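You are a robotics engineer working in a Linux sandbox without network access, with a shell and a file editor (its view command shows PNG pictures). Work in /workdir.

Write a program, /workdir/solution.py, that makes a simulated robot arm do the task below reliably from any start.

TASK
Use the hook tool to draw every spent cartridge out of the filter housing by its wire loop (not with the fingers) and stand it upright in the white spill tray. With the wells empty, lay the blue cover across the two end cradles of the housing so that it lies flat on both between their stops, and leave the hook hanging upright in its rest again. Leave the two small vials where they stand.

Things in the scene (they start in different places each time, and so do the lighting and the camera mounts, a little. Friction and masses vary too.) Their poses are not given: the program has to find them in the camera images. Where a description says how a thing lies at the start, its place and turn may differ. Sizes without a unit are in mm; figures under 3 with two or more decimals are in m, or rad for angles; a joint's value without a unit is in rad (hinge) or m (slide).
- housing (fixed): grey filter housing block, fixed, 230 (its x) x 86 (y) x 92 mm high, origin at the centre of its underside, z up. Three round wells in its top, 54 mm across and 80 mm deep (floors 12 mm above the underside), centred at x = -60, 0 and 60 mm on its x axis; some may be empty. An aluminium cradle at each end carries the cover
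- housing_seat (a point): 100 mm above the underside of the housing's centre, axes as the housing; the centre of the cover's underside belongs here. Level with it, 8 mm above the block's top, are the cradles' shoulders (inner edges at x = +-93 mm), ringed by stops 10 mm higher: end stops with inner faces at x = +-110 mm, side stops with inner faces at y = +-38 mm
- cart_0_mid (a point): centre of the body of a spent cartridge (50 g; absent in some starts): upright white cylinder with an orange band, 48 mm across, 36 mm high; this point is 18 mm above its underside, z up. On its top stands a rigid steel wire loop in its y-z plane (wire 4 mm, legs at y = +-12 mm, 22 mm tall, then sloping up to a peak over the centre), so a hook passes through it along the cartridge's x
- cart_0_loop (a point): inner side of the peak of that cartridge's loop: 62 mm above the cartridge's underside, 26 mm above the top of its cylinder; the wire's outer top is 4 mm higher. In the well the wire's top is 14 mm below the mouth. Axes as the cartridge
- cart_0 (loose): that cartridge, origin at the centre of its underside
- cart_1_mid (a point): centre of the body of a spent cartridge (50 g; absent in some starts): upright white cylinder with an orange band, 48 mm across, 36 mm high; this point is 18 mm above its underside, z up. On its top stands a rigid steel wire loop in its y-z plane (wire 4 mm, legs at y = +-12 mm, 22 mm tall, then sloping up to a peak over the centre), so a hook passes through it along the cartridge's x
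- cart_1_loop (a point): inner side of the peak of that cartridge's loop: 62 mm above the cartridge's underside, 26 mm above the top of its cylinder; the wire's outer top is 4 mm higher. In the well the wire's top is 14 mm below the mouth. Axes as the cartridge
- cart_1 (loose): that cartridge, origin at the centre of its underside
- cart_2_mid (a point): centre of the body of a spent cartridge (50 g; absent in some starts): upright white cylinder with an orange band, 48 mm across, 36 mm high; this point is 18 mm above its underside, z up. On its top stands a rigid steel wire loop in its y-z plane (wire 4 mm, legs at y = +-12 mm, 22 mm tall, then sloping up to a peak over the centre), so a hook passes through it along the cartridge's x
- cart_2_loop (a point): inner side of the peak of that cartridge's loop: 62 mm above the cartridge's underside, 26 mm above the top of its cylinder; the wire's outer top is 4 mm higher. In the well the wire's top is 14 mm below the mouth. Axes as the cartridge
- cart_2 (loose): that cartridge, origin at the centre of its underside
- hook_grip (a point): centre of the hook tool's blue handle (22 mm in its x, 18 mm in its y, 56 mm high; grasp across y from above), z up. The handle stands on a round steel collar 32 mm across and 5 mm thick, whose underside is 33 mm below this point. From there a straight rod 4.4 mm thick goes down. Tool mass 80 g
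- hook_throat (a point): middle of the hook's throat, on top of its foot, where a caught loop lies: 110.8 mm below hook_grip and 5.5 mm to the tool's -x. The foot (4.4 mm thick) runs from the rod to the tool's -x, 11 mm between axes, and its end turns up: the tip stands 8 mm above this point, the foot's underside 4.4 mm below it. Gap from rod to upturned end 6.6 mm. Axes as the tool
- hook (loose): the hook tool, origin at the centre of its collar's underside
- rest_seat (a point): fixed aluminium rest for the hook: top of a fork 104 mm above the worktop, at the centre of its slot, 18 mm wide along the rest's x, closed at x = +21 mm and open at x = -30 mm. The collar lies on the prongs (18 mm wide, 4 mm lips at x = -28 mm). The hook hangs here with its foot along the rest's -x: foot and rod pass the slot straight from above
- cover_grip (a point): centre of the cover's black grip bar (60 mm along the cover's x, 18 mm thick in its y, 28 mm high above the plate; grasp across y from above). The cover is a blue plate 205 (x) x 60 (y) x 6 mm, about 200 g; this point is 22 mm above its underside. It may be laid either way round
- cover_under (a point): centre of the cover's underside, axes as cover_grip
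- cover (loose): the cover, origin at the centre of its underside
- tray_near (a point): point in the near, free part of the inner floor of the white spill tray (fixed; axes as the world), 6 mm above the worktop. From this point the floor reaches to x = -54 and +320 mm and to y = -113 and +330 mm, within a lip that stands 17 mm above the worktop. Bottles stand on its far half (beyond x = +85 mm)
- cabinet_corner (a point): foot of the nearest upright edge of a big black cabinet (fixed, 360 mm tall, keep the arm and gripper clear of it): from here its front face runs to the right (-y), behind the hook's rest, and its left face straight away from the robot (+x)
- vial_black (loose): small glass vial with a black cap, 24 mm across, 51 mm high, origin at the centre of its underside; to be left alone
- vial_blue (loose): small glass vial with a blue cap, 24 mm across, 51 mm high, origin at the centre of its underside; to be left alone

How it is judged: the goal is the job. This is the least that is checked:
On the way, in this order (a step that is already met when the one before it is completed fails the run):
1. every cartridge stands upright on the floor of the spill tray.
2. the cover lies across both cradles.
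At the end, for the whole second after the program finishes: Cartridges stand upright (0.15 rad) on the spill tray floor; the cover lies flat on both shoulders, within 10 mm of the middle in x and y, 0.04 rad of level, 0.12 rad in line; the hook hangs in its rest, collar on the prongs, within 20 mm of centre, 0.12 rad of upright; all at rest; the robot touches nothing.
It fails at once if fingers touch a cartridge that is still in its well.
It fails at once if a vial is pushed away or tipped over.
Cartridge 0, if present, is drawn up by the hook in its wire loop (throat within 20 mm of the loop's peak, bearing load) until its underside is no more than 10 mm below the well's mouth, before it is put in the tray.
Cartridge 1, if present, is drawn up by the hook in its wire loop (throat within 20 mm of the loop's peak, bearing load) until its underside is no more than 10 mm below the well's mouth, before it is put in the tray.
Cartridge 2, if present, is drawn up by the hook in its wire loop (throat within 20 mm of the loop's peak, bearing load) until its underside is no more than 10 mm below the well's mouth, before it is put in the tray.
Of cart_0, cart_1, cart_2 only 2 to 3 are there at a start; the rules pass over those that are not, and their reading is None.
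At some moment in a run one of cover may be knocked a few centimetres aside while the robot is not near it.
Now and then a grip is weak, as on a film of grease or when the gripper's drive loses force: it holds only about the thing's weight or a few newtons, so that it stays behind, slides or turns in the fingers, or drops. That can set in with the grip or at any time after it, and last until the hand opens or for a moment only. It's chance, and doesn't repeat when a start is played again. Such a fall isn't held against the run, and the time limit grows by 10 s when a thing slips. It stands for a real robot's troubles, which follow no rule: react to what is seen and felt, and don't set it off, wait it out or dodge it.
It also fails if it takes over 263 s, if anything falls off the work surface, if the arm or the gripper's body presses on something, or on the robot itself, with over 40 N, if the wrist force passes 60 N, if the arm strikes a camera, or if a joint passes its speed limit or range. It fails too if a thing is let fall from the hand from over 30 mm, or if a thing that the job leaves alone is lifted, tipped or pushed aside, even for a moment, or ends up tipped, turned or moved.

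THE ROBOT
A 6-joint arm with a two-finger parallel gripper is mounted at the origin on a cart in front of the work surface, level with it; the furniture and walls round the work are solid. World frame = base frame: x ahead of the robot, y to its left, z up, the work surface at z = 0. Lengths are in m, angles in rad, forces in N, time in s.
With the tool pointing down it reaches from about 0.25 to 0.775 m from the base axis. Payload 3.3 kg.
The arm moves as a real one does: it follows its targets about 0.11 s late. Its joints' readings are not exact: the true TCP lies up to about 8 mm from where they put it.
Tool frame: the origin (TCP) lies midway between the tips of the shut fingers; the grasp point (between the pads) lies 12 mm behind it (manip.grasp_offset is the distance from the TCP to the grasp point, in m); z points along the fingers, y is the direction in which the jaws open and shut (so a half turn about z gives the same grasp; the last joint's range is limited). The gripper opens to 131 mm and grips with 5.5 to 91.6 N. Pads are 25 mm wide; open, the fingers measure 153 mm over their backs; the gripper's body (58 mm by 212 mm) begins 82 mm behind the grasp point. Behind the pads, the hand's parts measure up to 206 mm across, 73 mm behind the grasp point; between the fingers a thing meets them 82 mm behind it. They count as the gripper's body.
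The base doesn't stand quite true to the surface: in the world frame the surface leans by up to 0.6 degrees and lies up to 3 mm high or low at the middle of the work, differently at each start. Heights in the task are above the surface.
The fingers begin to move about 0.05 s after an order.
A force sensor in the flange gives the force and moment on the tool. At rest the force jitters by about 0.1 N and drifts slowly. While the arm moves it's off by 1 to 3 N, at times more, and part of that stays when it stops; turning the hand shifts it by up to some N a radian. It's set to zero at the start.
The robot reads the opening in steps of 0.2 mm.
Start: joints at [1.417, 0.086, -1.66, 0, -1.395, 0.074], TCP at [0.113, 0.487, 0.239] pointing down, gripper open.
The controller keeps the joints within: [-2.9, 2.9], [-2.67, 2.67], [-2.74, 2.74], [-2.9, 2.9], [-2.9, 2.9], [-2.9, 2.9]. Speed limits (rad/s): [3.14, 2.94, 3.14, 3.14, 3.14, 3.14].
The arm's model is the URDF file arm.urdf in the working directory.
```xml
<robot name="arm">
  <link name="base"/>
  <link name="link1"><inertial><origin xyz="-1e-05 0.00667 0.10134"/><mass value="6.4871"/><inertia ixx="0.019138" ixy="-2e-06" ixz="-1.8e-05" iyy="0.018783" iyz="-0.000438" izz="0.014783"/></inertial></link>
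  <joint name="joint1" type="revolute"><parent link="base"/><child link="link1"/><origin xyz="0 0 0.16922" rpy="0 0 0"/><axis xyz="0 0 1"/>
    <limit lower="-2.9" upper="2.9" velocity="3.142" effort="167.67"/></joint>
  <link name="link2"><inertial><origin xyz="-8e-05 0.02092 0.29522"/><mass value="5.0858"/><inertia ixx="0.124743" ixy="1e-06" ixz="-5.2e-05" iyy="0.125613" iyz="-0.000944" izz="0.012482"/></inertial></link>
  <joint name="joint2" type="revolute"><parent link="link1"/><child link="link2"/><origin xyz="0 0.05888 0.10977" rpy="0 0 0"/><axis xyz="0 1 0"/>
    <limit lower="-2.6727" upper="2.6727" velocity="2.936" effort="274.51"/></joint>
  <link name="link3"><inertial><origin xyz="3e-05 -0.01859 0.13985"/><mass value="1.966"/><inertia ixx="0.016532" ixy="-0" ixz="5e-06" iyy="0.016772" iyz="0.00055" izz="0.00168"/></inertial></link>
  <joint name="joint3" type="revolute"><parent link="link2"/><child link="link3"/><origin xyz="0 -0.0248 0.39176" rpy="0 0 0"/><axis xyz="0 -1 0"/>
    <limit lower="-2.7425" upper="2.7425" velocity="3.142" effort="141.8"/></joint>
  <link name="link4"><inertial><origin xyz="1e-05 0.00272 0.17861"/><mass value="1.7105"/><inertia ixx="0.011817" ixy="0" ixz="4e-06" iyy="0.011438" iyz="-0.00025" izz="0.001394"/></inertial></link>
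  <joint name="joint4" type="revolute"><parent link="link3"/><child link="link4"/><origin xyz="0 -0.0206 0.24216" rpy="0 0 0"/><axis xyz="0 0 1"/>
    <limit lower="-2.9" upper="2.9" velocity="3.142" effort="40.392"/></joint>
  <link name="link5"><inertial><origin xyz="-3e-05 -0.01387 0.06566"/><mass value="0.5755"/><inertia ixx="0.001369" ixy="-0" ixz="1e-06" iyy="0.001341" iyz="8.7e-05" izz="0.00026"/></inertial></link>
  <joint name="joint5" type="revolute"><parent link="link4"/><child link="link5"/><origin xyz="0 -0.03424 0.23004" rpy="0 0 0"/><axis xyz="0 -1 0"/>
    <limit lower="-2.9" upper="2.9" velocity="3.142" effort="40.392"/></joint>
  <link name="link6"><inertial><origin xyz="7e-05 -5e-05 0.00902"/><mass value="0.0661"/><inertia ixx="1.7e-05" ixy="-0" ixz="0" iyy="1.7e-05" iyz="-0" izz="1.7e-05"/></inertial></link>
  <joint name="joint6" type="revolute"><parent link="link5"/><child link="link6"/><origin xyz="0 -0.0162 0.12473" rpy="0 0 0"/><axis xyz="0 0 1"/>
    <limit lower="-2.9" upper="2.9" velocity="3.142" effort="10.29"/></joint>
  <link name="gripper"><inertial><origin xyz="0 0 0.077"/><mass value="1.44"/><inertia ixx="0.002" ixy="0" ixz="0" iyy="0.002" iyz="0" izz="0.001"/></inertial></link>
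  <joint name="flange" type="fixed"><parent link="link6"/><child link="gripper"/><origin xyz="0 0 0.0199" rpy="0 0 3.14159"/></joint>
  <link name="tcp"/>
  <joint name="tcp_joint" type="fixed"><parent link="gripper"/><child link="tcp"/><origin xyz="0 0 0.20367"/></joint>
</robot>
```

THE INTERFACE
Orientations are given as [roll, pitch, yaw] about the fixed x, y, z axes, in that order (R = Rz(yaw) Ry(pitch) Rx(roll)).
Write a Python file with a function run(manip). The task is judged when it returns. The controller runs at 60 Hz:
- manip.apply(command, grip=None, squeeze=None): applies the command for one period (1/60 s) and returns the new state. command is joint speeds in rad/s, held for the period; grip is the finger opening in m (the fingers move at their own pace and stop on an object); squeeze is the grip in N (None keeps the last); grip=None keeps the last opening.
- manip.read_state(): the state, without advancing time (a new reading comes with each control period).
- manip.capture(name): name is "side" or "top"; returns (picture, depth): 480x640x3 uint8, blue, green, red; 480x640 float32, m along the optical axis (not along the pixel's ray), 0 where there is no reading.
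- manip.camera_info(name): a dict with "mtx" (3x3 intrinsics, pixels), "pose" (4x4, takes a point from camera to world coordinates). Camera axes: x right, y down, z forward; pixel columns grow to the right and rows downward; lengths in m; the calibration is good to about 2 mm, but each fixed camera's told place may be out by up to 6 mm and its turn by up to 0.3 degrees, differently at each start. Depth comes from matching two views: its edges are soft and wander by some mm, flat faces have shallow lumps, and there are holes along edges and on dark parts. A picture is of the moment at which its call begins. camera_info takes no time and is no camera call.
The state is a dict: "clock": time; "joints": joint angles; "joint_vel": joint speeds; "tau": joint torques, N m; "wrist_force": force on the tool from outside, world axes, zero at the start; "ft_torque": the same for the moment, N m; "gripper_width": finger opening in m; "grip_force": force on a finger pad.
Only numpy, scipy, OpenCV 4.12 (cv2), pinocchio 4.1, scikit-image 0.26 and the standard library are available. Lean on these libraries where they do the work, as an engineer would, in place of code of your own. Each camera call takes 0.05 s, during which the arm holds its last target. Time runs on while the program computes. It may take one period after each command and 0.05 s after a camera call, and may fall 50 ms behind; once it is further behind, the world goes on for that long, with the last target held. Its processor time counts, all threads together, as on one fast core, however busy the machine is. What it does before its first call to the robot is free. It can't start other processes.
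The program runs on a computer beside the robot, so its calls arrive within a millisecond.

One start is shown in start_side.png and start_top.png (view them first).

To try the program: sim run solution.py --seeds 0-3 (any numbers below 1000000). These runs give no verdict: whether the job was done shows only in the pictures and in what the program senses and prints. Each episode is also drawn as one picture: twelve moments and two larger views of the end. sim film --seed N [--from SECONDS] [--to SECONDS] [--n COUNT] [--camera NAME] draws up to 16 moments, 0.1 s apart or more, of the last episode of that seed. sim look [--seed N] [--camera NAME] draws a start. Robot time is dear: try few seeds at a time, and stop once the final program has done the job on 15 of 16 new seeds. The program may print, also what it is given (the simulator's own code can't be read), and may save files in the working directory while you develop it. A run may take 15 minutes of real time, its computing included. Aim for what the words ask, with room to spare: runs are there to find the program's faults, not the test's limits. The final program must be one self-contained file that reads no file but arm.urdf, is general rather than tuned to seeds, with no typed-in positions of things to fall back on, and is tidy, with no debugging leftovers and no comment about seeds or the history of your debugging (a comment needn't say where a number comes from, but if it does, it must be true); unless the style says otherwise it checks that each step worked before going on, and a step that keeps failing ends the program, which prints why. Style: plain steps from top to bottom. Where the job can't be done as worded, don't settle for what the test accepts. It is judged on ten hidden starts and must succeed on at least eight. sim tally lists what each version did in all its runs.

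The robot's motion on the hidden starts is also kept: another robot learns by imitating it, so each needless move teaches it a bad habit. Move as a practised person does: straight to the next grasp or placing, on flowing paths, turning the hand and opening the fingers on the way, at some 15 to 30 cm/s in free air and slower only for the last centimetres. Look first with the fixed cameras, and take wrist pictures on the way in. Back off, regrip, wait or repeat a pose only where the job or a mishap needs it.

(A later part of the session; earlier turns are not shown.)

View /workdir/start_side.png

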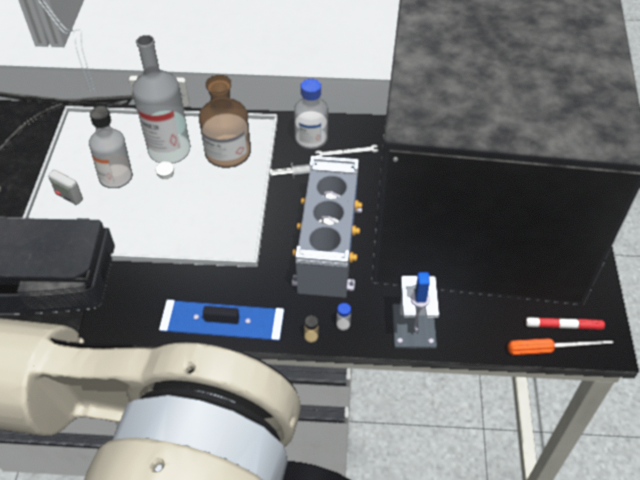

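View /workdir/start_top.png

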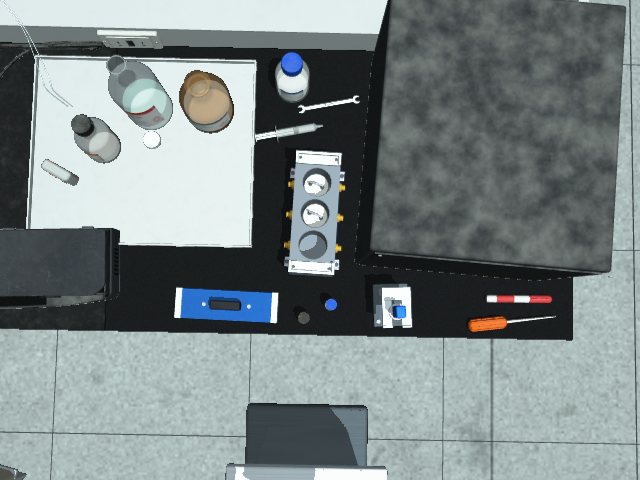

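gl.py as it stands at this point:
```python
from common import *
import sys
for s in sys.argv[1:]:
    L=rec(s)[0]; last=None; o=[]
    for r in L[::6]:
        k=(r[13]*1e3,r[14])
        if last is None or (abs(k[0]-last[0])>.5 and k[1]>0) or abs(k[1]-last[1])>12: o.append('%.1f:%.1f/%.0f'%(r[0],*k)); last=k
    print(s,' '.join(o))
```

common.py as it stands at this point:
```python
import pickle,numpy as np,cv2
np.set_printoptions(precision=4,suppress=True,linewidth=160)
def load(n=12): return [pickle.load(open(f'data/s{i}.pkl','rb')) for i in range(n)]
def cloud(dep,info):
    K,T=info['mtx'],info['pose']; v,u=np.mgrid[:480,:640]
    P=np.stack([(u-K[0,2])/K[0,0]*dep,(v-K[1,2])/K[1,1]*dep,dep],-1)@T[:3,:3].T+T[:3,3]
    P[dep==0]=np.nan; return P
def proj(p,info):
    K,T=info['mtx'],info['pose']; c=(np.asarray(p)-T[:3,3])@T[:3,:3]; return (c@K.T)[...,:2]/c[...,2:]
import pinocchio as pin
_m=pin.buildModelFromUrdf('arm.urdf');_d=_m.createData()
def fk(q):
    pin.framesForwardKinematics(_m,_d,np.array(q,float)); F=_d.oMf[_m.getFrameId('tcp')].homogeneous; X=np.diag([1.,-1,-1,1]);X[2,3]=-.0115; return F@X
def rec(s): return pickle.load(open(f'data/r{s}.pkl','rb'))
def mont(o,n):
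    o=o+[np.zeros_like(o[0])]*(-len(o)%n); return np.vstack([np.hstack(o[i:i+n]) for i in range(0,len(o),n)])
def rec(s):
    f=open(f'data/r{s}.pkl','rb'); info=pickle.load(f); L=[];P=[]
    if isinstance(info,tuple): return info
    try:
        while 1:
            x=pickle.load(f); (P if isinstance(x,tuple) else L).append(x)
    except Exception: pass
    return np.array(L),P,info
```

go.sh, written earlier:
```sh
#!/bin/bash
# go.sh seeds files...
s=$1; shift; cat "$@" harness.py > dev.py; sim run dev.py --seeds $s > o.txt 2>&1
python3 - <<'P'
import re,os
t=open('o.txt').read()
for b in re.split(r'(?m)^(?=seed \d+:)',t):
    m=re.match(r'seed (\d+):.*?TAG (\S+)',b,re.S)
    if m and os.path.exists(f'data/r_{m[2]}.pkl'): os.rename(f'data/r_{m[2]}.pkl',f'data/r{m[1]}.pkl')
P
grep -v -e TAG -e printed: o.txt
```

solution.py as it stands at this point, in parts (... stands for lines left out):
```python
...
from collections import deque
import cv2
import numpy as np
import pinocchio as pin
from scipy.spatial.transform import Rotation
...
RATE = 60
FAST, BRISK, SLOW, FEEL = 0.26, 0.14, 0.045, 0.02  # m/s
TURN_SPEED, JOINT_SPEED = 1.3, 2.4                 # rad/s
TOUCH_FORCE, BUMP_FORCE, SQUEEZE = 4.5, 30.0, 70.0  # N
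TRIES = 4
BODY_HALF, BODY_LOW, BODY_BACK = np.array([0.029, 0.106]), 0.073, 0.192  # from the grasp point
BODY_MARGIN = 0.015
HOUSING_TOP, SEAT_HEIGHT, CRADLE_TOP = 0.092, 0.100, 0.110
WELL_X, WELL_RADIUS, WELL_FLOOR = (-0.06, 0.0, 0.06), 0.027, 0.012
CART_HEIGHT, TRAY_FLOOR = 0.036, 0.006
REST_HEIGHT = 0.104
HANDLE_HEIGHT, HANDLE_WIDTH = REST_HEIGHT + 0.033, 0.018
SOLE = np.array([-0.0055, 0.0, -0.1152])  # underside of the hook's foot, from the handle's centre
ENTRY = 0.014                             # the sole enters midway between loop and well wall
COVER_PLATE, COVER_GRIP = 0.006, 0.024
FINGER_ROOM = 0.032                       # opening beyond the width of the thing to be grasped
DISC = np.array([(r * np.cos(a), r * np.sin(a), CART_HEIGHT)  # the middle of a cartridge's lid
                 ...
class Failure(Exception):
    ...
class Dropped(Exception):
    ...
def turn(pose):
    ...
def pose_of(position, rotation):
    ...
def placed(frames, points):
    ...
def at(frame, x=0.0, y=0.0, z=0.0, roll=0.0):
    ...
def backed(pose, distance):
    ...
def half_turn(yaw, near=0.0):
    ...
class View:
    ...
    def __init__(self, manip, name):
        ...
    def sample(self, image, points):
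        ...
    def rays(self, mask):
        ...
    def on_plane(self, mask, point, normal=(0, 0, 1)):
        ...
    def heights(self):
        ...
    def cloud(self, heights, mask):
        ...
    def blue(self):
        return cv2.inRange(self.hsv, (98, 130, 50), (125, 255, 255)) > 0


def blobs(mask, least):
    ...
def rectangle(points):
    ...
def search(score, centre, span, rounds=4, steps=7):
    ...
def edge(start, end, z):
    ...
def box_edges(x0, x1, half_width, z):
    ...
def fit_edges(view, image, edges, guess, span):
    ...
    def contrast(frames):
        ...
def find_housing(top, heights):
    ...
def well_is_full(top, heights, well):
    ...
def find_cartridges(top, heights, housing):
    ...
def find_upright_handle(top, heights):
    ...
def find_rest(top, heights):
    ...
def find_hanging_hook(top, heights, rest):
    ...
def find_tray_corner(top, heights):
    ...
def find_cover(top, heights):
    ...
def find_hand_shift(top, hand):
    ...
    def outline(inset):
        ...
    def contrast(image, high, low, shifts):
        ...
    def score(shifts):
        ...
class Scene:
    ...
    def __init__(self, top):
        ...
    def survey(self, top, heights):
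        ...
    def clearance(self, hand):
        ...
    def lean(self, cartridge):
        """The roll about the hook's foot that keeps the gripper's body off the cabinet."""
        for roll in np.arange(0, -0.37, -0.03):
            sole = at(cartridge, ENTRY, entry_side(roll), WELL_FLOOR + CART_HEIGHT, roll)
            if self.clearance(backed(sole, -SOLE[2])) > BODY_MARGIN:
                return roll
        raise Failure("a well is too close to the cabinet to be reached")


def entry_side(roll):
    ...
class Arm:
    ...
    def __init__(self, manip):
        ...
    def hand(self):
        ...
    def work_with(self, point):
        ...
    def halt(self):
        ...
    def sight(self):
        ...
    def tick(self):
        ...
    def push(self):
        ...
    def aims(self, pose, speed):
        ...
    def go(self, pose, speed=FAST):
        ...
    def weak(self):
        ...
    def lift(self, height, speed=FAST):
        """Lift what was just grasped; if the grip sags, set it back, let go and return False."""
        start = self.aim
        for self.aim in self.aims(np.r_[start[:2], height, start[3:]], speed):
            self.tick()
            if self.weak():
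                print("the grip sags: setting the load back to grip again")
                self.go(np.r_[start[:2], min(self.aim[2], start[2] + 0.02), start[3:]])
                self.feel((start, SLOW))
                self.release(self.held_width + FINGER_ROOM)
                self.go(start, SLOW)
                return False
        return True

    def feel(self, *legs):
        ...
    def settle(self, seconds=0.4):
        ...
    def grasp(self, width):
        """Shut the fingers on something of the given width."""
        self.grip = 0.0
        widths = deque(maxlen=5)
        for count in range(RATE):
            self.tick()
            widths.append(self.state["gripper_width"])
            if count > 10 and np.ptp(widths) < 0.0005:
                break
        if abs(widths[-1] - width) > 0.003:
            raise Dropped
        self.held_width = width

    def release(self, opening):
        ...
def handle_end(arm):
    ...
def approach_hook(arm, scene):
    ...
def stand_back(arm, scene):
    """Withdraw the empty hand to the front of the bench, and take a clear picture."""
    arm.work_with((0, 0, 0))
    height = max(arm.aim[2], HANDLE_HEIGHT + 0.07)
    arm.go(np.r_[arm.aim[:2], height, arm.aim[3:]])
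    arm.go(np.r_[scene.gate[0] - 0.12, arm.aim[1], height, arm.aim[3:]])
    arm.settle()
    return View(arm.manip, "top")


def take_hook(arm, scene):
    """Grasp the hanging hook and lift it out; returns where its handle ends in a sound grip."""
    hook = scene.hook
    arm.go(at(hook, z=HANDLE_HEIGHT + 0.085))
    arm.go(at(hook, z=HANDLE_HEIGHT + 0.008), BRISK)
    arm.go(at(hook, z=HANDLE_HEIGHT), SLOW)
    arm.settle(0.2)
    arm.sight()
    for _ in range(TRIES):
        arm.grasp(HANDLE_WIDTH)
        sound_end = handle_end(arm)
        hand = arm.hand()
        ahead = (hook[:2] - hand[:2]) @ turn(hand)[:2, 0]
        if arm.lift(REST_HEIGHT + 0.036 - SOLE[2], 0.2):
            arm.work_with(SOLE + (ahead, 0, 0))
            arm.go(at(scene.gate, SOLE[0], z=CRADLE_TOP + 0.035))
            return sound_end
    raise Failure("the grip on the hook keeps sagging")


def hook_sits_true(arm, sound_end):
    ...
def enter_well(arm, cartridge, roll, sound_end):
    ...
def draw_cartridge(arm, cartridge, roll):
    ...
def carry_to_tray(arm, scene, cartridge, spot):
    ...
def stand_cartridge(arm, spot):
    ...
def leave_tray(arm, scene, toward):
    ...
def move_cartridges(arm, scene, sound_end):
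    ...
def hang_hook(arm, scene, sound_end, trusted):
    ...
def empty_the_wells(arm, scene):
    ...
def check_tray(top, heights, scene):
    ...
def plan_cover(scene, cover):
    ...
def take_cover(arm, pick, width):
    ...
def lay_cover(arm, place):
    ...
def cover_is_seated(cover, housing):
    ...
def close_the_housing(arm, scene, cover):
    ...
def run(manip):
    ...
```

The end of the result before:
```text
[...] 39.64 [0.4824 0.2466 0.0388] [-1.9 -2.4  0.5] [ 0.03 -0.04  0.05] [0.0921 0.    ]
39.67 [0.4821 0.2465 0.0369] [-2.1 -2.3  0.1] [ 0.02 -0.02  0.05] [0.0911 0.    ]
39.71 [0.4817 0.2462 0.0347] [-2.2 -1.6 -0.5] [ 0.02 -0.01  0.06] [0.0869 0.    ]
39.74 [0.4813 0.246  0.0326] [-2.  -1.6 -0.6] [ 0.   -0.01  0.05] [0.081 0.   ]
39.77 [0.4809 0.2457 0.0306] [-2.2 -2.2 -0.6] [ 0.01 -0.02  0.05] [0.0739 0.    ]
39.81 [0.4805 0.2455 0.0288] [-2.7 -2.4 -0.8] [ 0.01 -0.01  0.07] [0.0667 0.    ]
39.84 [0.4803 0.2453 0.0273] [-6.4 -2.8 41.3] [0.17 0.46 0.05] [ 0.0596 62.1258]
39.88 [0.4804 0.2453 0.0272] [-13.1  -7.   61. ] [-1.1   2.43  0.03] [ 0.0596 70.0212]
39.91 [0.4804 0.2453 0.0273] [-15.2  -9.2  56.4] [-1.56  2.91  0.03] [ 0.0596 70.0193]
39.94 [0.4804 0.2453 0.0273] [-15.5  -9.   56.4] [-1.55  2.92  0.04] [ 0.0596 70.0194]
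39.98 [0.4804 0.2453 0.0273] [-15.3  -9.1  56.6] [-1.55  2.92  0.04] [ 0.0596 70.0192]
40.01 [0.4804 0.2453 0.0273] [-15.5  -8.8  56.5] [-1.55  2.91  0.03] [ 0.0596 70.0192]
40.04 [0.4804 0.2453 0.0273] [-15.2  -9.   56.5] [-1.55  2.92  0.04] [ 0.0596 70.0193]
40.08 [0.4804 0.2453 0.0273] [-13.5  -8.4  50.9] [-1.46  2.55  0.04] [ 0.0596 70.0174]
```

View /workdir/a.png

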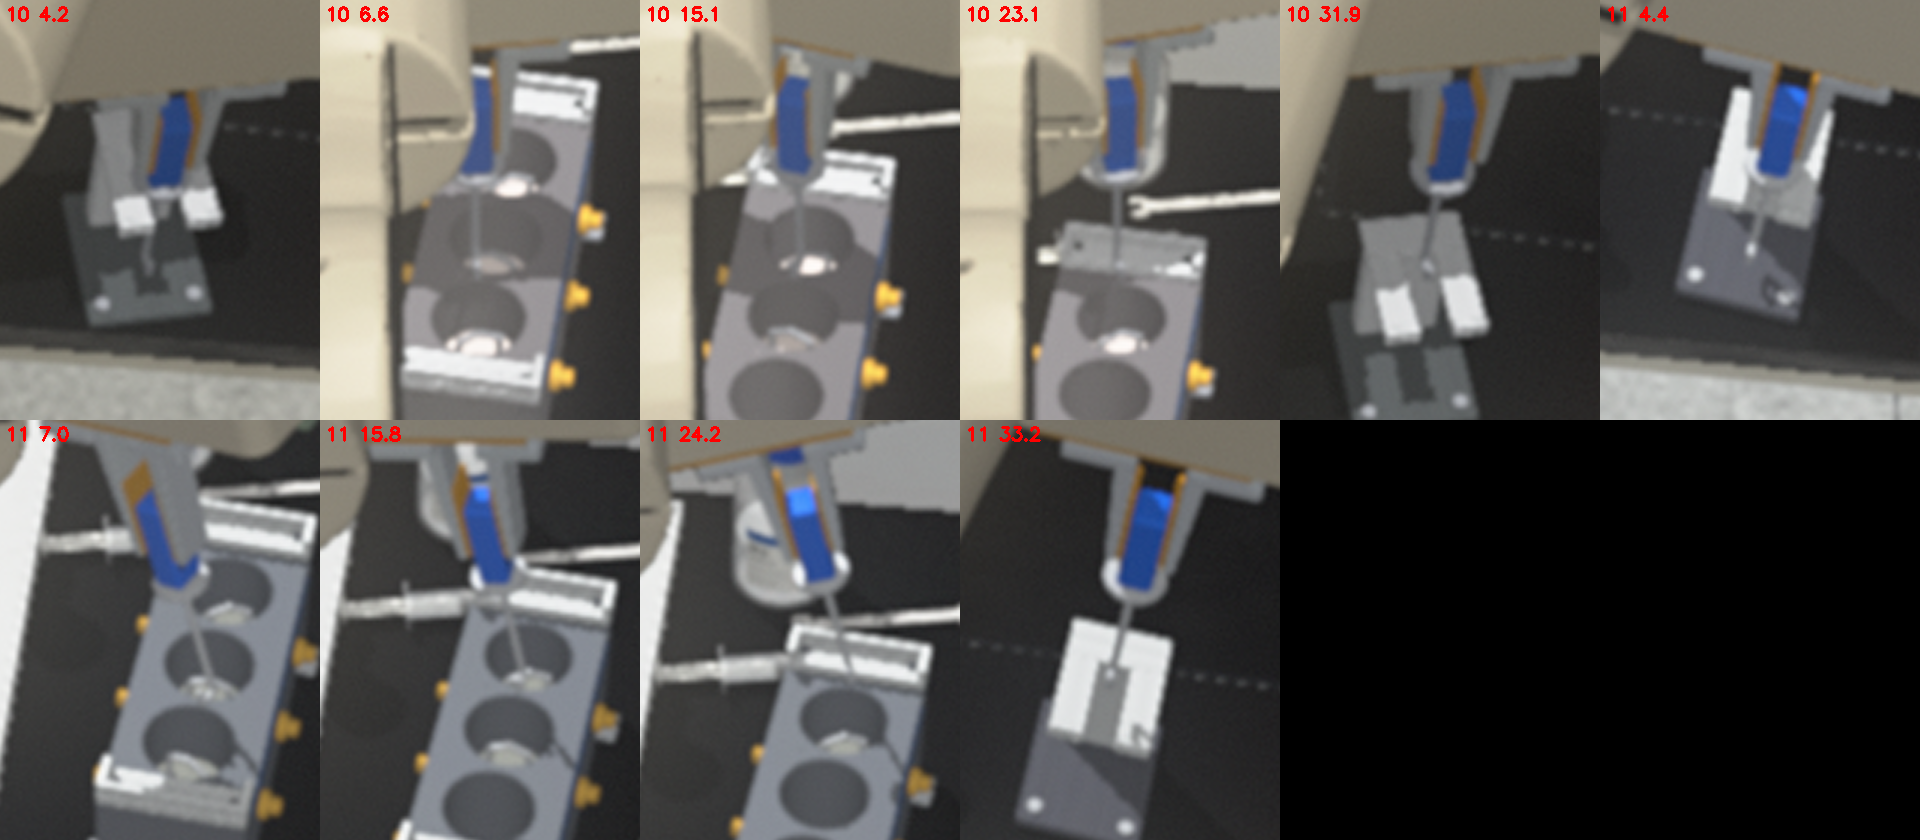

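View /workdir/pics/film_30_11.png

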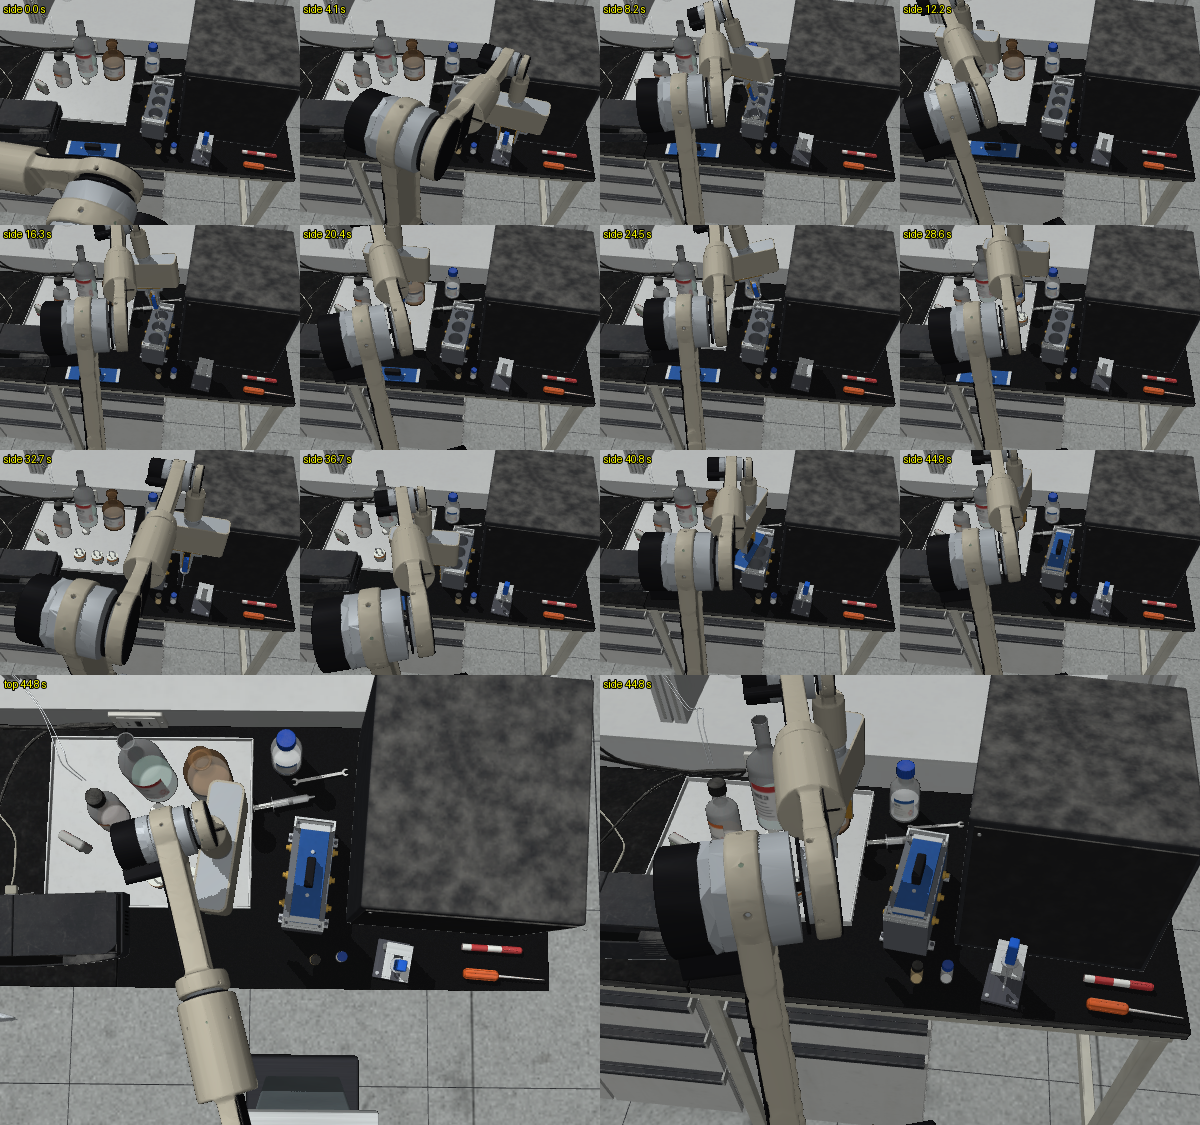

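```bash
cd /workdir; cat > ed.py <<'E'
s=open('solution.py').read()
def rep(a,b):
    global s
    assert s.count(a)==1,a
    s=s.replace(a,b)
def between(a,b,new):
    global s
    i=s.index(a); j=s.index(b,i) if b else len(s); s=s[:i]+new+s[j:]
def save(): open('solution.py','w').write(s)
E
python3 - <<'E'
from ed import *
rep('''                self.go(np.r_[start[:2], min(self.aim[2], start[2] + 0.02), start[3:]])
                self.feel((start, SLOW))
''','''                if self.hand()[2] < start[2] + 0.004:
                    self.halt()
                else:
                    self.go(np.r_[start[:2], min(self.aim[2], start[2] + 0.05), start[3:]], BRISK)
                    self.settle(0.2)
                    self.feel((start, SLOW))
''')
rep('''        """Shut the fingers on something of the given width."""
''','''        """Once the hand has arrived, shut the fingers on something of the given width."""
        for _ in range(RATE):
            if abs(self.hand()[2] - self.aim[2]) < 0.0015:
                break
            self.tick()
''')
rep("(98, 130, 50)","(98, 110, 50)")
rep("arm.go(np.r_[scene.gate[0] - 0.12, arm.aim[1], height, arm.aim[3:]])","arm.go(np.r_[scene.gate[0] - 0.12, arm.aim[1] + 0.07, height, 0, 0, 0])")
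rep("    arm.settle(0.2)\n    arm.sight()\n    for _","    arm.settle(0.1)\n    arm.sight()\n    for _")
save()
E
cat > f1.py <<'E'
_S=dict(n=0,t=0,was=False)
def _since(r,g):
    on=(g==0.0)
    if on and not _S['was']: _S['n']+=1; _S['t']=r.st['clock']
    _S['was']=on
    return (_S['n'], r.st['clock']-_S['t']) if on else (0,0)
E
cat > fa.py <<'E'
def FAULT(r,g,q):
    n,t=_since(r,g)
    if n==1 and t>.35 or n==2 and t>.85 or n==3 and t>6 or n==5 and t>.7: q=20
    return g,q
E
cat > fb.py <<'E'
def FAULT(r,g,q):
    n,t=_since(r,g)
    if n==1 and .4<t<.95: g=.021
    if n==2 and 1.5<t<1.8: q=5.5
    if n==2 and 1.7<t<1.79: g=.019
    if n==4 and .3<t<.8 : g=r.st['gripper_width']+.001
    return g,q
E
./go.sh 13 solution.py trace.py f1.py fa.py; python3 gl.py 13; ./go.sh 14 solution.py trace.py f1.py fb.py; python3 gl.py 14
```

```text
seed 13: ran (1.49 s, 0.14 s of it while the program computed)
  peaks (forces smoothed over 0.04 s; joint_speed as a share of its limit): {'wrist_N': 0.03, 'joint_speed': 0.0}
    HOOK[0.8 0.4] stopped: a well is too close to the cabinet to be reached
1 run
13 
seed 14: ran (9.49 s, 0.12 s of it while the program computed)
  peaks (forces smoothed over 0.04 s; joint_speed as a share of its limit): {'wrist_N': 3.07, 'joint_speed': 0.26}
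    HOOK[0.1 1. ] S(-2,2) S(-1,-2) E-19 the grip sags: setting the load back to grip again
    E-19 the hook is not in the fingers
    stopped: the hook does not hang in its rest
seed 14 drawn, picture: /workdir/pics/film_32_14.png
1 run
14 0.2:131.2/0 4.6:20.8/0 4.7:17.6/70 4.8:18.5/0 5.3:17.6/70 6.6:18.0/6
```

```bash
cd /workdir; cat >> common.py <<'E'
class RM:
    def __init__(s,p,I): s.p=p;s.I=I
    def capture(s,n): return s.p[2],s.p[3]
    def camera_info(s,n): return s.I[n]
E
python3 - <<'E'
from common import *
from solution import *
L,P,I=rec(13); top=View(RM(P[0],I),'top')
Scene.lean=lambda s,c:0
S=Scene(top); print(S.housing,S.cartridges)
for c in S.cartridges: print([round(1e3*S.clearance(backed(at(c,ENTRY,entry_side(r),.048,r),.1152))) for r in np.arange(0,-.5,-.06)])
cv2.imwrite('a.png',cv2.resize(np.hstack([P[0][2][100:380,200:500],rec(14)[1][-1][2][100:380,200:500]]),None,fx=3,fy=3))
E
```

View /workdir/a.png

```text
[ 0.6172 -0.0148 -0.0566] [array([ 0.5573, -0.0114, -0.5236]), array([ 0.6172, -0.0148,  0.2443]), array([ 0.6771, -0.0182, -0.1513])]
[1, 1, 1, 2, 6, 9, 15, 22, 30]
[-21, -13, -5, 2, 9, 17, 25, 34, 47]
[-25, -17, -10, -1, 8, 19, 30, 43, 57]
```

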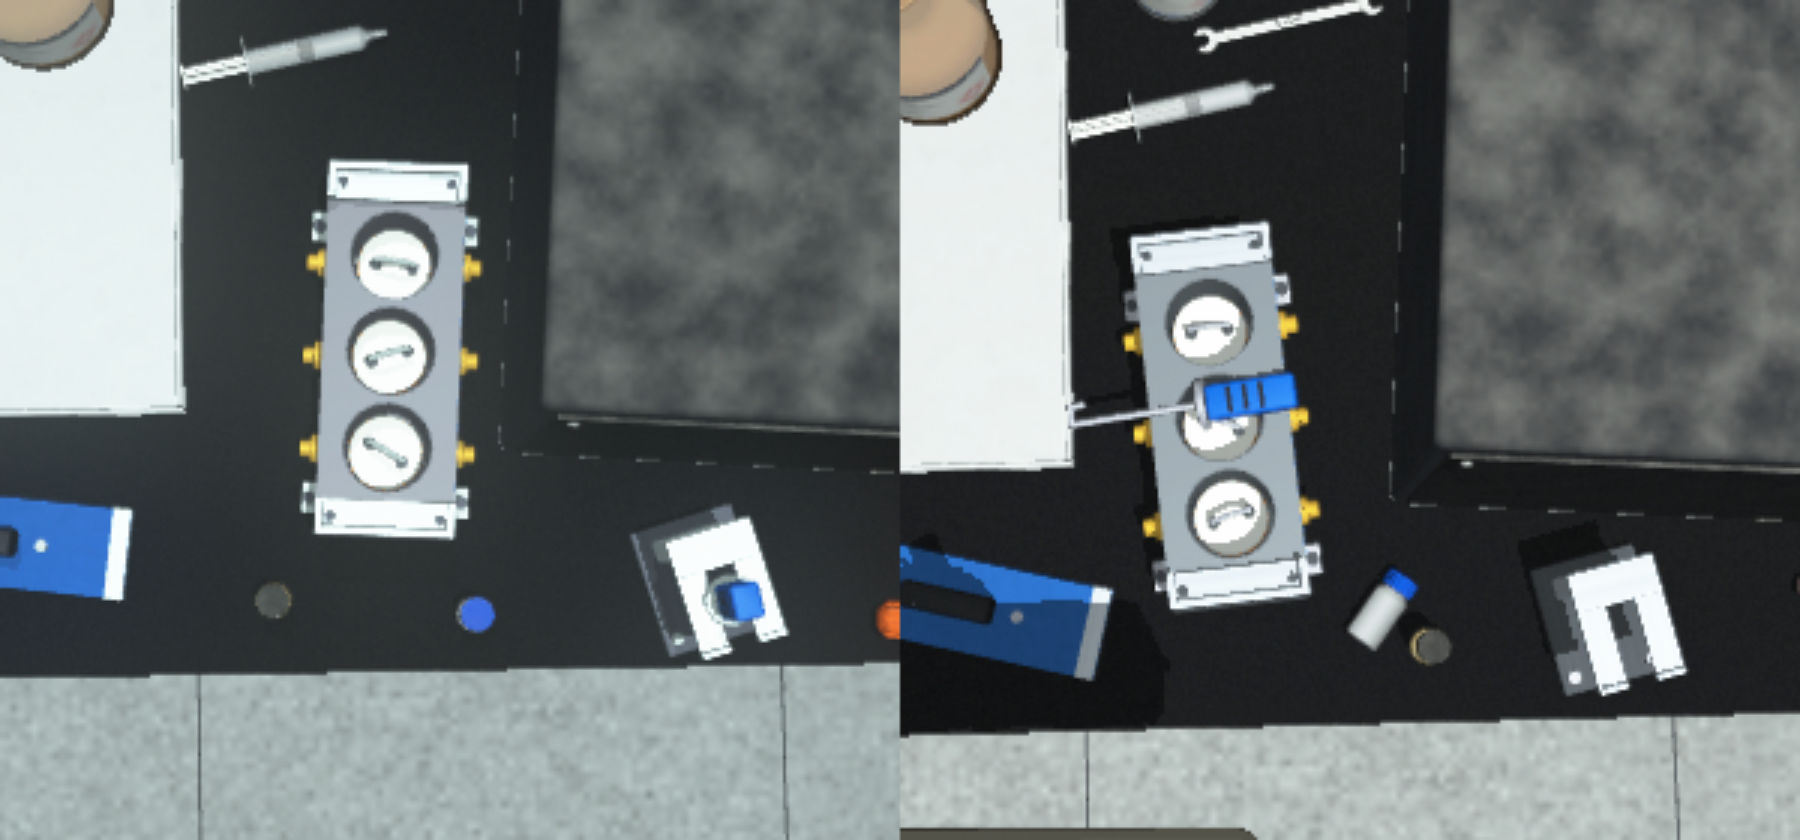

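```bash
cd /workdir; python3 - <<'E'
from common import *
from solution import *
Scene.lean=lambda s,c:0
for sd in range(15):
    L,P,I=rec(sd); top=View(RM(P[0],I),'top'); S=Scene(top)
    th=cv2.morphologyEx(top.grey,cv2.MORPH_TOPHAT,np.ones((1,5)))
    p=top.on_plane((th>30)&(cv2.medianBlur(top.grey,5)<70),(0,0,0)); p=p[(p[:,0]>.56)&(p[:,0]<.85)&(p[:,1]<-.082)&(p[:,1]>-.125)]
    c=np.median(p[:,1]+.07*(p[:,0]-.55))
    T=S.tall[(S.tall[:,2]>.25)&(S.tall[:,1]<0)]; d=T[:,1]+.07*(T[:,0]-.55)-c
    print(sd,len(p),round(c,4),[round(1e3*np.sort(d[abs(T[:,0]-x)<.025])[-5],1) for x in(.57,.62,.67,.72)])
E
```

```text
0 56 -0.0873 [np.float64(-3.4), np.float64(0.7), np.float64(-0.2), np.float64(-2.9)]
1 53 -0.0796 [np.float64(-0.0), np.float64(0.6), np.float64(-0.9), np.float64(-1.6)]
2 52 -0.0853 [np.float64(-3.1), np.float64(-2.5), np.float64(-1.2), np.float64(-2.0)]
3 44 -0.0922 [np.float64(3.2), np.float64(2.1), np.float64(2.4), np.float64(2.4)]
4 27 -0.086 [np.float64(3.6), np.float64(3.7), np.float64(6.9), np.float64(4.3)]
5 22 -0.087 [np.float64(-0.9), np.float64(-0.7), np.float64(0.1), np.float64(0.3)]
6 13 -0.0889 [np.float64(3.7), np.float64(2.3), np.float64(1.8), np.float64(2.1)]
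7 39 -0.0864 [np.float64(-0.3), np.float64(-2.6), np.float64(-1.4), np.float64(0.8)]
8 33 -0.0893 [np.float64(3.8), np.float64(0.6), np.float64(2.5), np.float64(3.2)]
9 40 -0.0844 [np.float64(2.4), np.float64(4.5), np.float64(3.2), np.float64(3.0)]
10 37 -0.0842 [np.float64(0.2), np.float64(0.6), np.float64(0.0), np.float64(-2.7)]
11 52 -0.0884 [np.float64(6.1), np.float64(4.2), np.float64(1.9), np.float64(2.2)]
12 39 -0.0832 [np.float64(0.8), np.float64(3.1), np.float64(2.2), np.float64(1.3)]
13 17 -0.0848 [np.float64(2.5), np.float64(1.8), np.float64(-2.9), np.float64(1.9)]
14 60 -0.0806 [np.float64(3.0), np.float64(3.0), np.float64(2.4), np.float64(2.7)]
```

```bash
cd /workdir; sed -i 's/np.arange(0, -0.37, -0.03)/np.arange(0, -0.46, -0.03)/' solution.py
cat > fb.py <<'E'
def FAULT(r,g,q):
    n,t=_since(r,g)
    if n==1 and 1.9<t<2.2: q=5.5
    if n==1 and 2.1<t<2.135: g=.0186
    if n==3 and .3<t<.8 : g=r.st['gripper_width']+.001
    return g,q
_w=Arm.weak
Arm.weak=lambda s:_w(s) and _S['n']!=3
_pc=plan_cover; _k=[]
def plan_cover(*a):
    p,pl,w=_pc(*a); _k.append(1)
    if len(_k)==2: pl=pl+(.012,.012,0,0,0,0)
    return p,pl,w
E
./go.sh 13 solution.py trace.py f1.py fa.py; python3 gl.py 13; ./go.sh 14 solution.py trace.py f1.py fb.py; python3 gl.py 14
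```

```text
seed 13: ran (62.46 s, 0.17 s of it while the program computed)
  peaks (forces smoothed over 0.04 s; joint_speed as a share of its limit): {'wrist_N': 20.02, 'joint_speed': 0.54}
    HOOK[0.8 0.4] S(1,-1) S(-2,-2) E-35 the grip sags: setting the load back to grip again
    E-35 the grip sags: setting the load back to grip again
    [8.0s hit z137.6 r-0.00 n2.3] E-35 S(3,1) E-31 [12.9s hit z48.0 r-0.39 n1.6] [17.5s hit z42.6 r0.00 n1.5] S(-4,-2) E-33 [23.6s hit z22.3 r-0.00 n1.7] the hook does not sit true in the fingers: taking it afresh
    HOOK[ 0.9 -0.2] S(0,0) E-38 S(3,0) E-35 [31.6s hit z47.8 r-0.30 n1.4] [36.0s hit z42.6 r0.00 n2.1] S(0,-0) E-36 [40.1s hit z47.5 r-0.30 n1.2] [44.3s hit z42.5 r0.00 n2.5] S(-4,-0) E-36 [49.1s hit z22.5 r-0.00 n1.7] 
     PICK[ 0.51  0.26  0.02 -0.12  0.    0.  ] w0.060 S(6,3) [53.1s no z24.0 r0.00 n0.8] the grip sags: setting the load back to grip again
    [55.9s no z24.0 r0.00 n1.9] S(-1,-4) [59.7s hit z123.1 r-0.00 n1.1] SEAT[ 0.9 -2.9],-0.007 HOOK[ 0.9 -0.2] done: cartridges in the tray, cover seated, hook in its rest
seed 13 drawn, picture: /workdir/pics/film_33_13.png
1 run
13 0.2:131.2/0 4.6:17.8/65 4.8:18.0/20 4.9:22.8/0 5.3:17.6/70 5.9:18.0/20 8.0:20.3/0 8.4:17.6/70 14.3:18.0/20 23.6:17.6/70 23.7:28.7/0 26.9:17.6/70 49.3:32.1/0 53.4:59.6/70 53.9:60.0/20 56.0:60.5/0 56.4:59.6/70 59.8:67.5/0
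seed 14: stopped at 63.33 s: the program stopped with an error, or used up its computing time (63.33 s, 0.23 s of it while the program computed)
  peaks (forces smoothed over 0.04 s; joint_speed as a share of its limit): {'wrist_N': 19.54, 'joint_speed': 0.48}
    Traceback (most recent call last):
      File "/workdir/dev.py", line 850, in run
        _run(_Rec(m))
        ~~~~^^^^^^^^^
      File "/workdir/dev.py", line 786, in run
        top = close_the_housing(arm, scene, find_cover(top, heights))
      File "/workdir/dev.py", line 762, in close_the_housing
        top = View(arm.manip, "top")
      File "/workdir/dev.py", line 86, in __init__
        picture, self.depth = manip.capture(name)
                              ~~~~~~~~~~~~~^^^^^^
      File "/workdir/dev.py", line 843, in capture
        r = s.m.capture(n); s.put((n, s.st, r[0], r[1])); return r
                            ~~~~~^^^^^^^^^^^^^^^^^^^^^^^
      File "/workdir/dev.py", line 839, in put
        def put(s, x): _pk.dump(x, s.f); s.f.flush()
                       ~~~~~~~~^^^^^^^^
    OSError: [Errno 27] File too large
    HOOK[0.1 1. ] S(-2,2) S(-1,-2) E-19 S(1,1) E-35 S(-2,-1) E-34 [12.2s hit z19.3 r-0.00 n1.7] the hook does not sit true in the fingers: taking it afresh
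    HOOK[-0.7  0. ] S(0,0) E-21 S(2,1) E-25 [19.8s hit z47.7 r-0.12 n1.0] [24.4s hit z41.4 r0.00 n2.6] S(0,1) E-21 [28.6s hit z48.1 r-0.15 n1.2] [32.9s hit z41.6 r0.00 n1.5] S(-0,-1) E-24 [36.7s hit z48.5 r-0.03 n1.8] [40.8s hit z41.8 r0.00 n1.6] S(-2,-1) E-23 [45.6s hit z22.5 r-0.00 n1.1] 
     PICK[ 0.51  0.17  0.02 -0.24  0.    0.  ] w0.060 S(2,2) [49.2s no z24.0 r0.00 n0.9] the cover is not in the fingers
    SEAT[-87.9 149.5],1.293 the cover is not seated: taking it again
    
     PICK[ 0.5   0.17  0.02 -0.19  0.    0.  ] w0.060 S(0,0) [53.9s no z24.0 r0.00 n0.7] S(1,-2) [57.1s hit z135.0 r-0.00 n0.8] SEAT[16.2  7. ],0.002 the cover is not seated: taking it again
    
     PICK[0.62 0.04 0.12 1.67 0.   0.  ] w0.060 S(0,-0) [60.4s no z124.0 r0.00 n1.2] S(-0,0) [61.9s hit z131.6 r-0.00 n1.0] 
seed 14 drawn, picture: /workdir/pics/film_34_14.png
1 run
14 0.2:131.2/0 4.6:20.8/0 4.8:17.6/70 6.4:18.0/5 6.7:17.6/70 12.3:28.7/0 15.5:17.6/70 45.7:25.5/0 49.4:59.6/66 49.6:60.5/1 49.7:61.5/1 49.8:62.5/0 54.1:59.6/65 57.2:67.5/0 60.7:60.5/69 62.0:74.9/0
```

```bash
cd /workdir; sed -i 's/s.put((n, s.st, r\[0\], r\[1\]))/s.f.tell() < 5.5e7 and s.put((n, s.st, r[0], (r[1] * 1e4).clip(0, 65000).astype(np.uint16)))/' harness.py; sed -i 's/return s.p\[2\],s.p\[3\]/return s.p[2],(s.p[3] if s.p[3].dtype!=np.uint16 else s.p[3].astype(np.float32)\/1e4)/' common.py; sim film --seed 14 --from 57 --to 63.3 --n 12 --camera side
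```

View /workdir/pics/film_34_14.png

```text
picture: /workdir/pics/part_1_14.png
```

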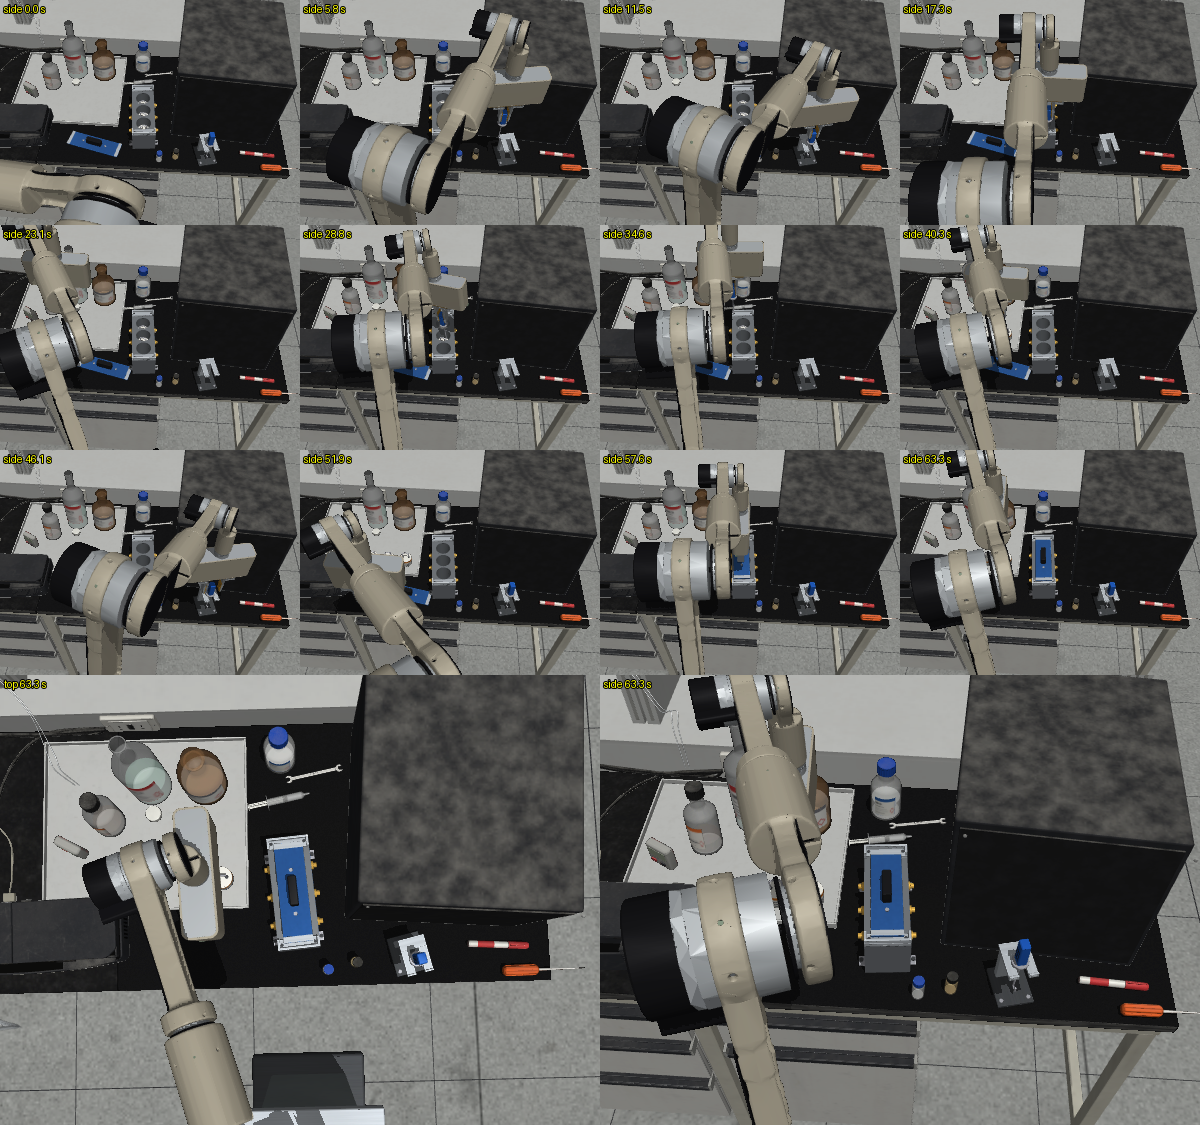

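```bash
cd /workdir; python3 - <<'E'
from common import *
L=rec(12)[0]; X=np.array([fk(r[1:7])[:3,3] for r in L]); t=L[:,0]; v=np.linalg.norm(np.diff(X,axis=0),axis=1)/np.diff(t)
im=np.full((420,1900,3),255,np.uint8)
for y in (0,.1,.2,.3): cv2.line(im,(0,int(400-y*1100)),(1900,int(400-y*1100)),(200,200,200))
cv2.polylines(im,[np.c_[t[1:]*41,400-v*1100].astype(np.int32)],0,(0,0,200));cv2.polylines(im,[np.c_[t*41,400-X[:,2]*1100].astype(np.int32)],0,(200,100,0))
cv2.imwrite('a.png',im)
E
awk 'length>100' solution.py; sed -n '285,470p' solution.py
```

View /workdir/a.png

```text

    def contrast(image, high, low, shifts):
        step = (top.sample(image, outline(high) + shifts[:, None])
                - top.sample(image, outline(low) + shifts[:, None]))
        return (step / (1 + np.abs(step))).mean(1)

    def score(shifts):
        return (contrast(top.grey / 80, 0.001, -0.001, shifts)
                + contrast(beige / 0.04, 0.0015, 0.0045, shifts))

    shift, quality = search(score, np.zeros(3), (0.022, 0.022, 0), rounds=2, steps=29)
    return shift if quality > 0.6 else None


class Scene:
    """What the first picture shows, while the arm is out of the way."""

    def __init__(self, top):
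        heights = top.heights()
        self.housing = find_housing(top, heights)
        self.rest = find_rest(top, heights)
        tall = top.cloud(heights, heights > 0.06)[::2]
        self.tall = tall[np.linalg.norm(tall[:, :2] - self.housing[:2], axis=1) < 0.5]
        self.survey(top, heights)
        if len(self.cartridges) < 2:
            raise Failure("fewer than two cartridges are in sight")
        # The spots fill from the last, so that no cartridge is carried over another.
        corner = find_tray_corner(top, heights)
        self.spots = [np.r_[corner + (0.06, 0.06 + 0.065 * i), 0.0]
                      for i in range(len(self.cartridges))]
        # The gate is where the hand rounds the cabinet's corner to and from the rest.
        roof = top.cloud(heights, max(blobs(np.abs(heights - 0.36) < 0.02, 3000), key=np.sum))
        self.gate = np.array([self.rest[0], roof[:, 1].max() + BODY_HALF[1] + BODY_MARGIN, 0.0])

    def survey(self, top, heights):
        """Find the hook and the cartridges that are still in their wells."""
        self.hook = find_hanging_hook(top, heights, self.rest)
        self.cartridges = find_cartridges(top, heights, self.housing)
        self.rolls = [self.lean(cartridge) for cartridge in self.cartridges]

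    def clearance(self, hand):
        """Sideways gap between the gripper's body and whatever reaches as high as it."""
        rotation = turn(hand)
        offsets = self.tall - backed(hand, BODY_LOW)[:3]
        local = offsets[:, :2] @ np.linalg.inv(rotation[:2, :2]).T
        in_reach = local[offsets[:, 2] > local @ rotation[2, :2] - 0.006]
        gaps = np.maximum(*(np.abs(in_reach) - BODY_HALF).T)
        return np.partition(gaps, 4)[4]

    def lean(self, cartridge):
        """The roll about the hook's foot that keeps the gripper's body off the cabinet."""
        for roll in np.arange(0, -0.46, -0.03):
            sole = at(cartridge, ENTRY, entry_side(roll), WELL_FLOOR + CART_HEIGHT, roll)
            if self.clearance(backed(sole, -SOLE[2])) > BODY_MARGIN:
                return roll
        raise Failure("a well is too close to the cabinet to be reached")


def entry_side(roll):
    """Sideways offset of the sole that centres a leaning rod in the well."""
    return np.tan(roll) * (HOUSING_TOP - WELL_FLOOR - CART_HEIGHT) / 2


# ---------------------------------------------------------------- moving

class Arm:
    """Moves a working point of the hand through waypoints.

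    The aim runs along straight lines and the hand follows a moving average of it, so that
    one move flows into the next.
    """

    def __init__(self, manip):
        self.model = pin.buildModelFromUrdf("arm.urdf")
        tcp = self.model.frames[self.model.getFrameId("tcp")]
        grasp = pin.SE3(np.diag([1.0, -1.0, -1.0]), np.array([0, 0, -manip.grasp_offset]))
        self.frame = self.model.addFrame(
            pin.Frame("grasp", tcp.parentJoint, tcp.placement * grasp, pin.FrameType.OP_FRAME))
        self.data = self.model.createData()
        self.window = np.hanning(23)[1:-1] / np.hanning(23).sum()
        self.manip = manip
        self.state = manip.read_state()
        self.target = np.array(self.state["joints"], float)
        self.forces = deque([self.state["wrist_force"]] * 20, 20)
        self.error = np.zeros(3)  # where the camera sees the hand, less where the joints put it
        self.point = np.zeros(3)  # the working point, from the grasp point
        self.grip = None
        self.held_width = None
        self.halt()

    def hand(self):
        """The present pose of the grasp point."""
        pin.framesForwardKinematics(self.model, self.data, np.array(self.state["joints"], float))
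        now = self.data.oMf[self.frame]
        return pose_of(now.translation + self.error, now.rotation)

    def work_with(self, point):
        """Choose the working point, without moving."""
        self.point = np.array(point, float)
        last = self.trail[-1]
        self.aim = np.r_[last[:3] + turn(last) @ self.point + self.error, last[3:]]

    def halt(self):
        here = self.hand() - np.r_[self.error, 0, 0, 0]
        self.trail = deque([here] * len(self.window), len(self.window))
        self.work_with(self.point)

    def sight(self):
        """Take a top picture, and correct the hand's place if the hand shows clearly in it."""
        top = View(self.manip, "top")
        shift = find_hand_shift(top, self.hand())
        if shift is not None:
            self.error = self.error + shift
            self.work_with(self.point)
        return top

    def tick(self):
        """One control period."""
        self.trail.append(self.aim - np.r_[turn(self.aim) @ self.point + self.error, 0, 0, 0])
        goal = self.window @ np.array(self.trail)
        rotation, q = turn(goal), self.target.copy()
        for _ in range(3):
            jacobian = pin.computeFrameJacobian(self.model, self.data, q, self.frame,
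                                                pin.LOCAL_WORLD_ALIGNED)
            pin.framesForwardKinematics(self.model, self.data, q)
            now = self.data.oMf[self.frame]
            miss = np.r_[goal[:3] - now.translation, pin.log3(rotation @ now.rotation.T)]
            q += jacobian.T @ np.linalg.solve(jacobian @ jacobian.T + 1e-5 * np.eye(6), miss)
        if np.any(np.abs(q) > self.model.upperPositionLimit - 0.03):
            raise Failure("a move leads out of the arm's range")
        speeds = (q - self.target) * RATE
        speeds /= max(1.0, np.abs(speeds).max() / JOINT_SPEED)
        self.target += speeds / RATE
        self.state = self.manip.apply(speeds, self.grip, SQUEEZE)
        self.forces.append(self.state["wrist_force"])
        if self.held_width and self.state["gripper_width"] < self.held_width - 0.008:
            self.held_width = None
            raise Dropped

    def push(self):
        """The size of the latest change of force at the wrist."""
        forces = np.array(self.forces)
        return np.linalg.norm(forces[-2:].mean(0) - np.median(forces[:-4], axis=0))

    def aims(self, pose, speed):
        step = pose - self.aim
        seconds = max(np.linalg.norm(step[:3]) / speed, np.linalg.norm(step[3:]) / TURN_SPEED)
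        return np.linspace(self.aim, pose, max(1, round(seconds * RATE)) + 1)[1:]

    def go(self, pose, speed=FAST):
        """Head for a waypoint through free air."""
        for self.aim in self.aims(pose, speed):
            self.tick()
            if self.push() > BUMP_FORCE:
                raise Failure("the hand has run into something")

    def weak(self):
        return self.state["grip_force"] < 0.6 * SQUEEZE

    def lift(self, height, speed=FAST):
        """Lift what was just grasped; if the grip sags, set it back, let go and return False."""
        start = self.aim
        for self.aim in self.aims(np.r_[start[:2], height, start[3:]], speed):
            self.tick()
            if self.weak():
                print("the grip sags: setting the load back to grip again")
                if self.hand()[2] < start[2] + 0.004:
                    self.halt()
                else:
                    self.go(np.r_[start[:2], min(self.aim[2], start[2] + 0.05), start[3:]], BRISK)
                    self.settle(0.2)
                    self.feel((start, SLOW))
                self.release(self.held_width + FINGER_ROOM)
                self.go(start, SLOW)
                return False
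        return True

    def feel(self, *legs):
        """Follow (pose, speed) legs and stop at the first touch; True if there was one."""
        for pose, speed in legs:
            tail = [pose] * len(self.window) if pose is legs[-1][0] else []
            for self.aim in [*self.aims(pose, speed), *tail]:
                self.tick()
                if self.push() > TOUCH_FORCE:
                    self.halt()
                    return True
```

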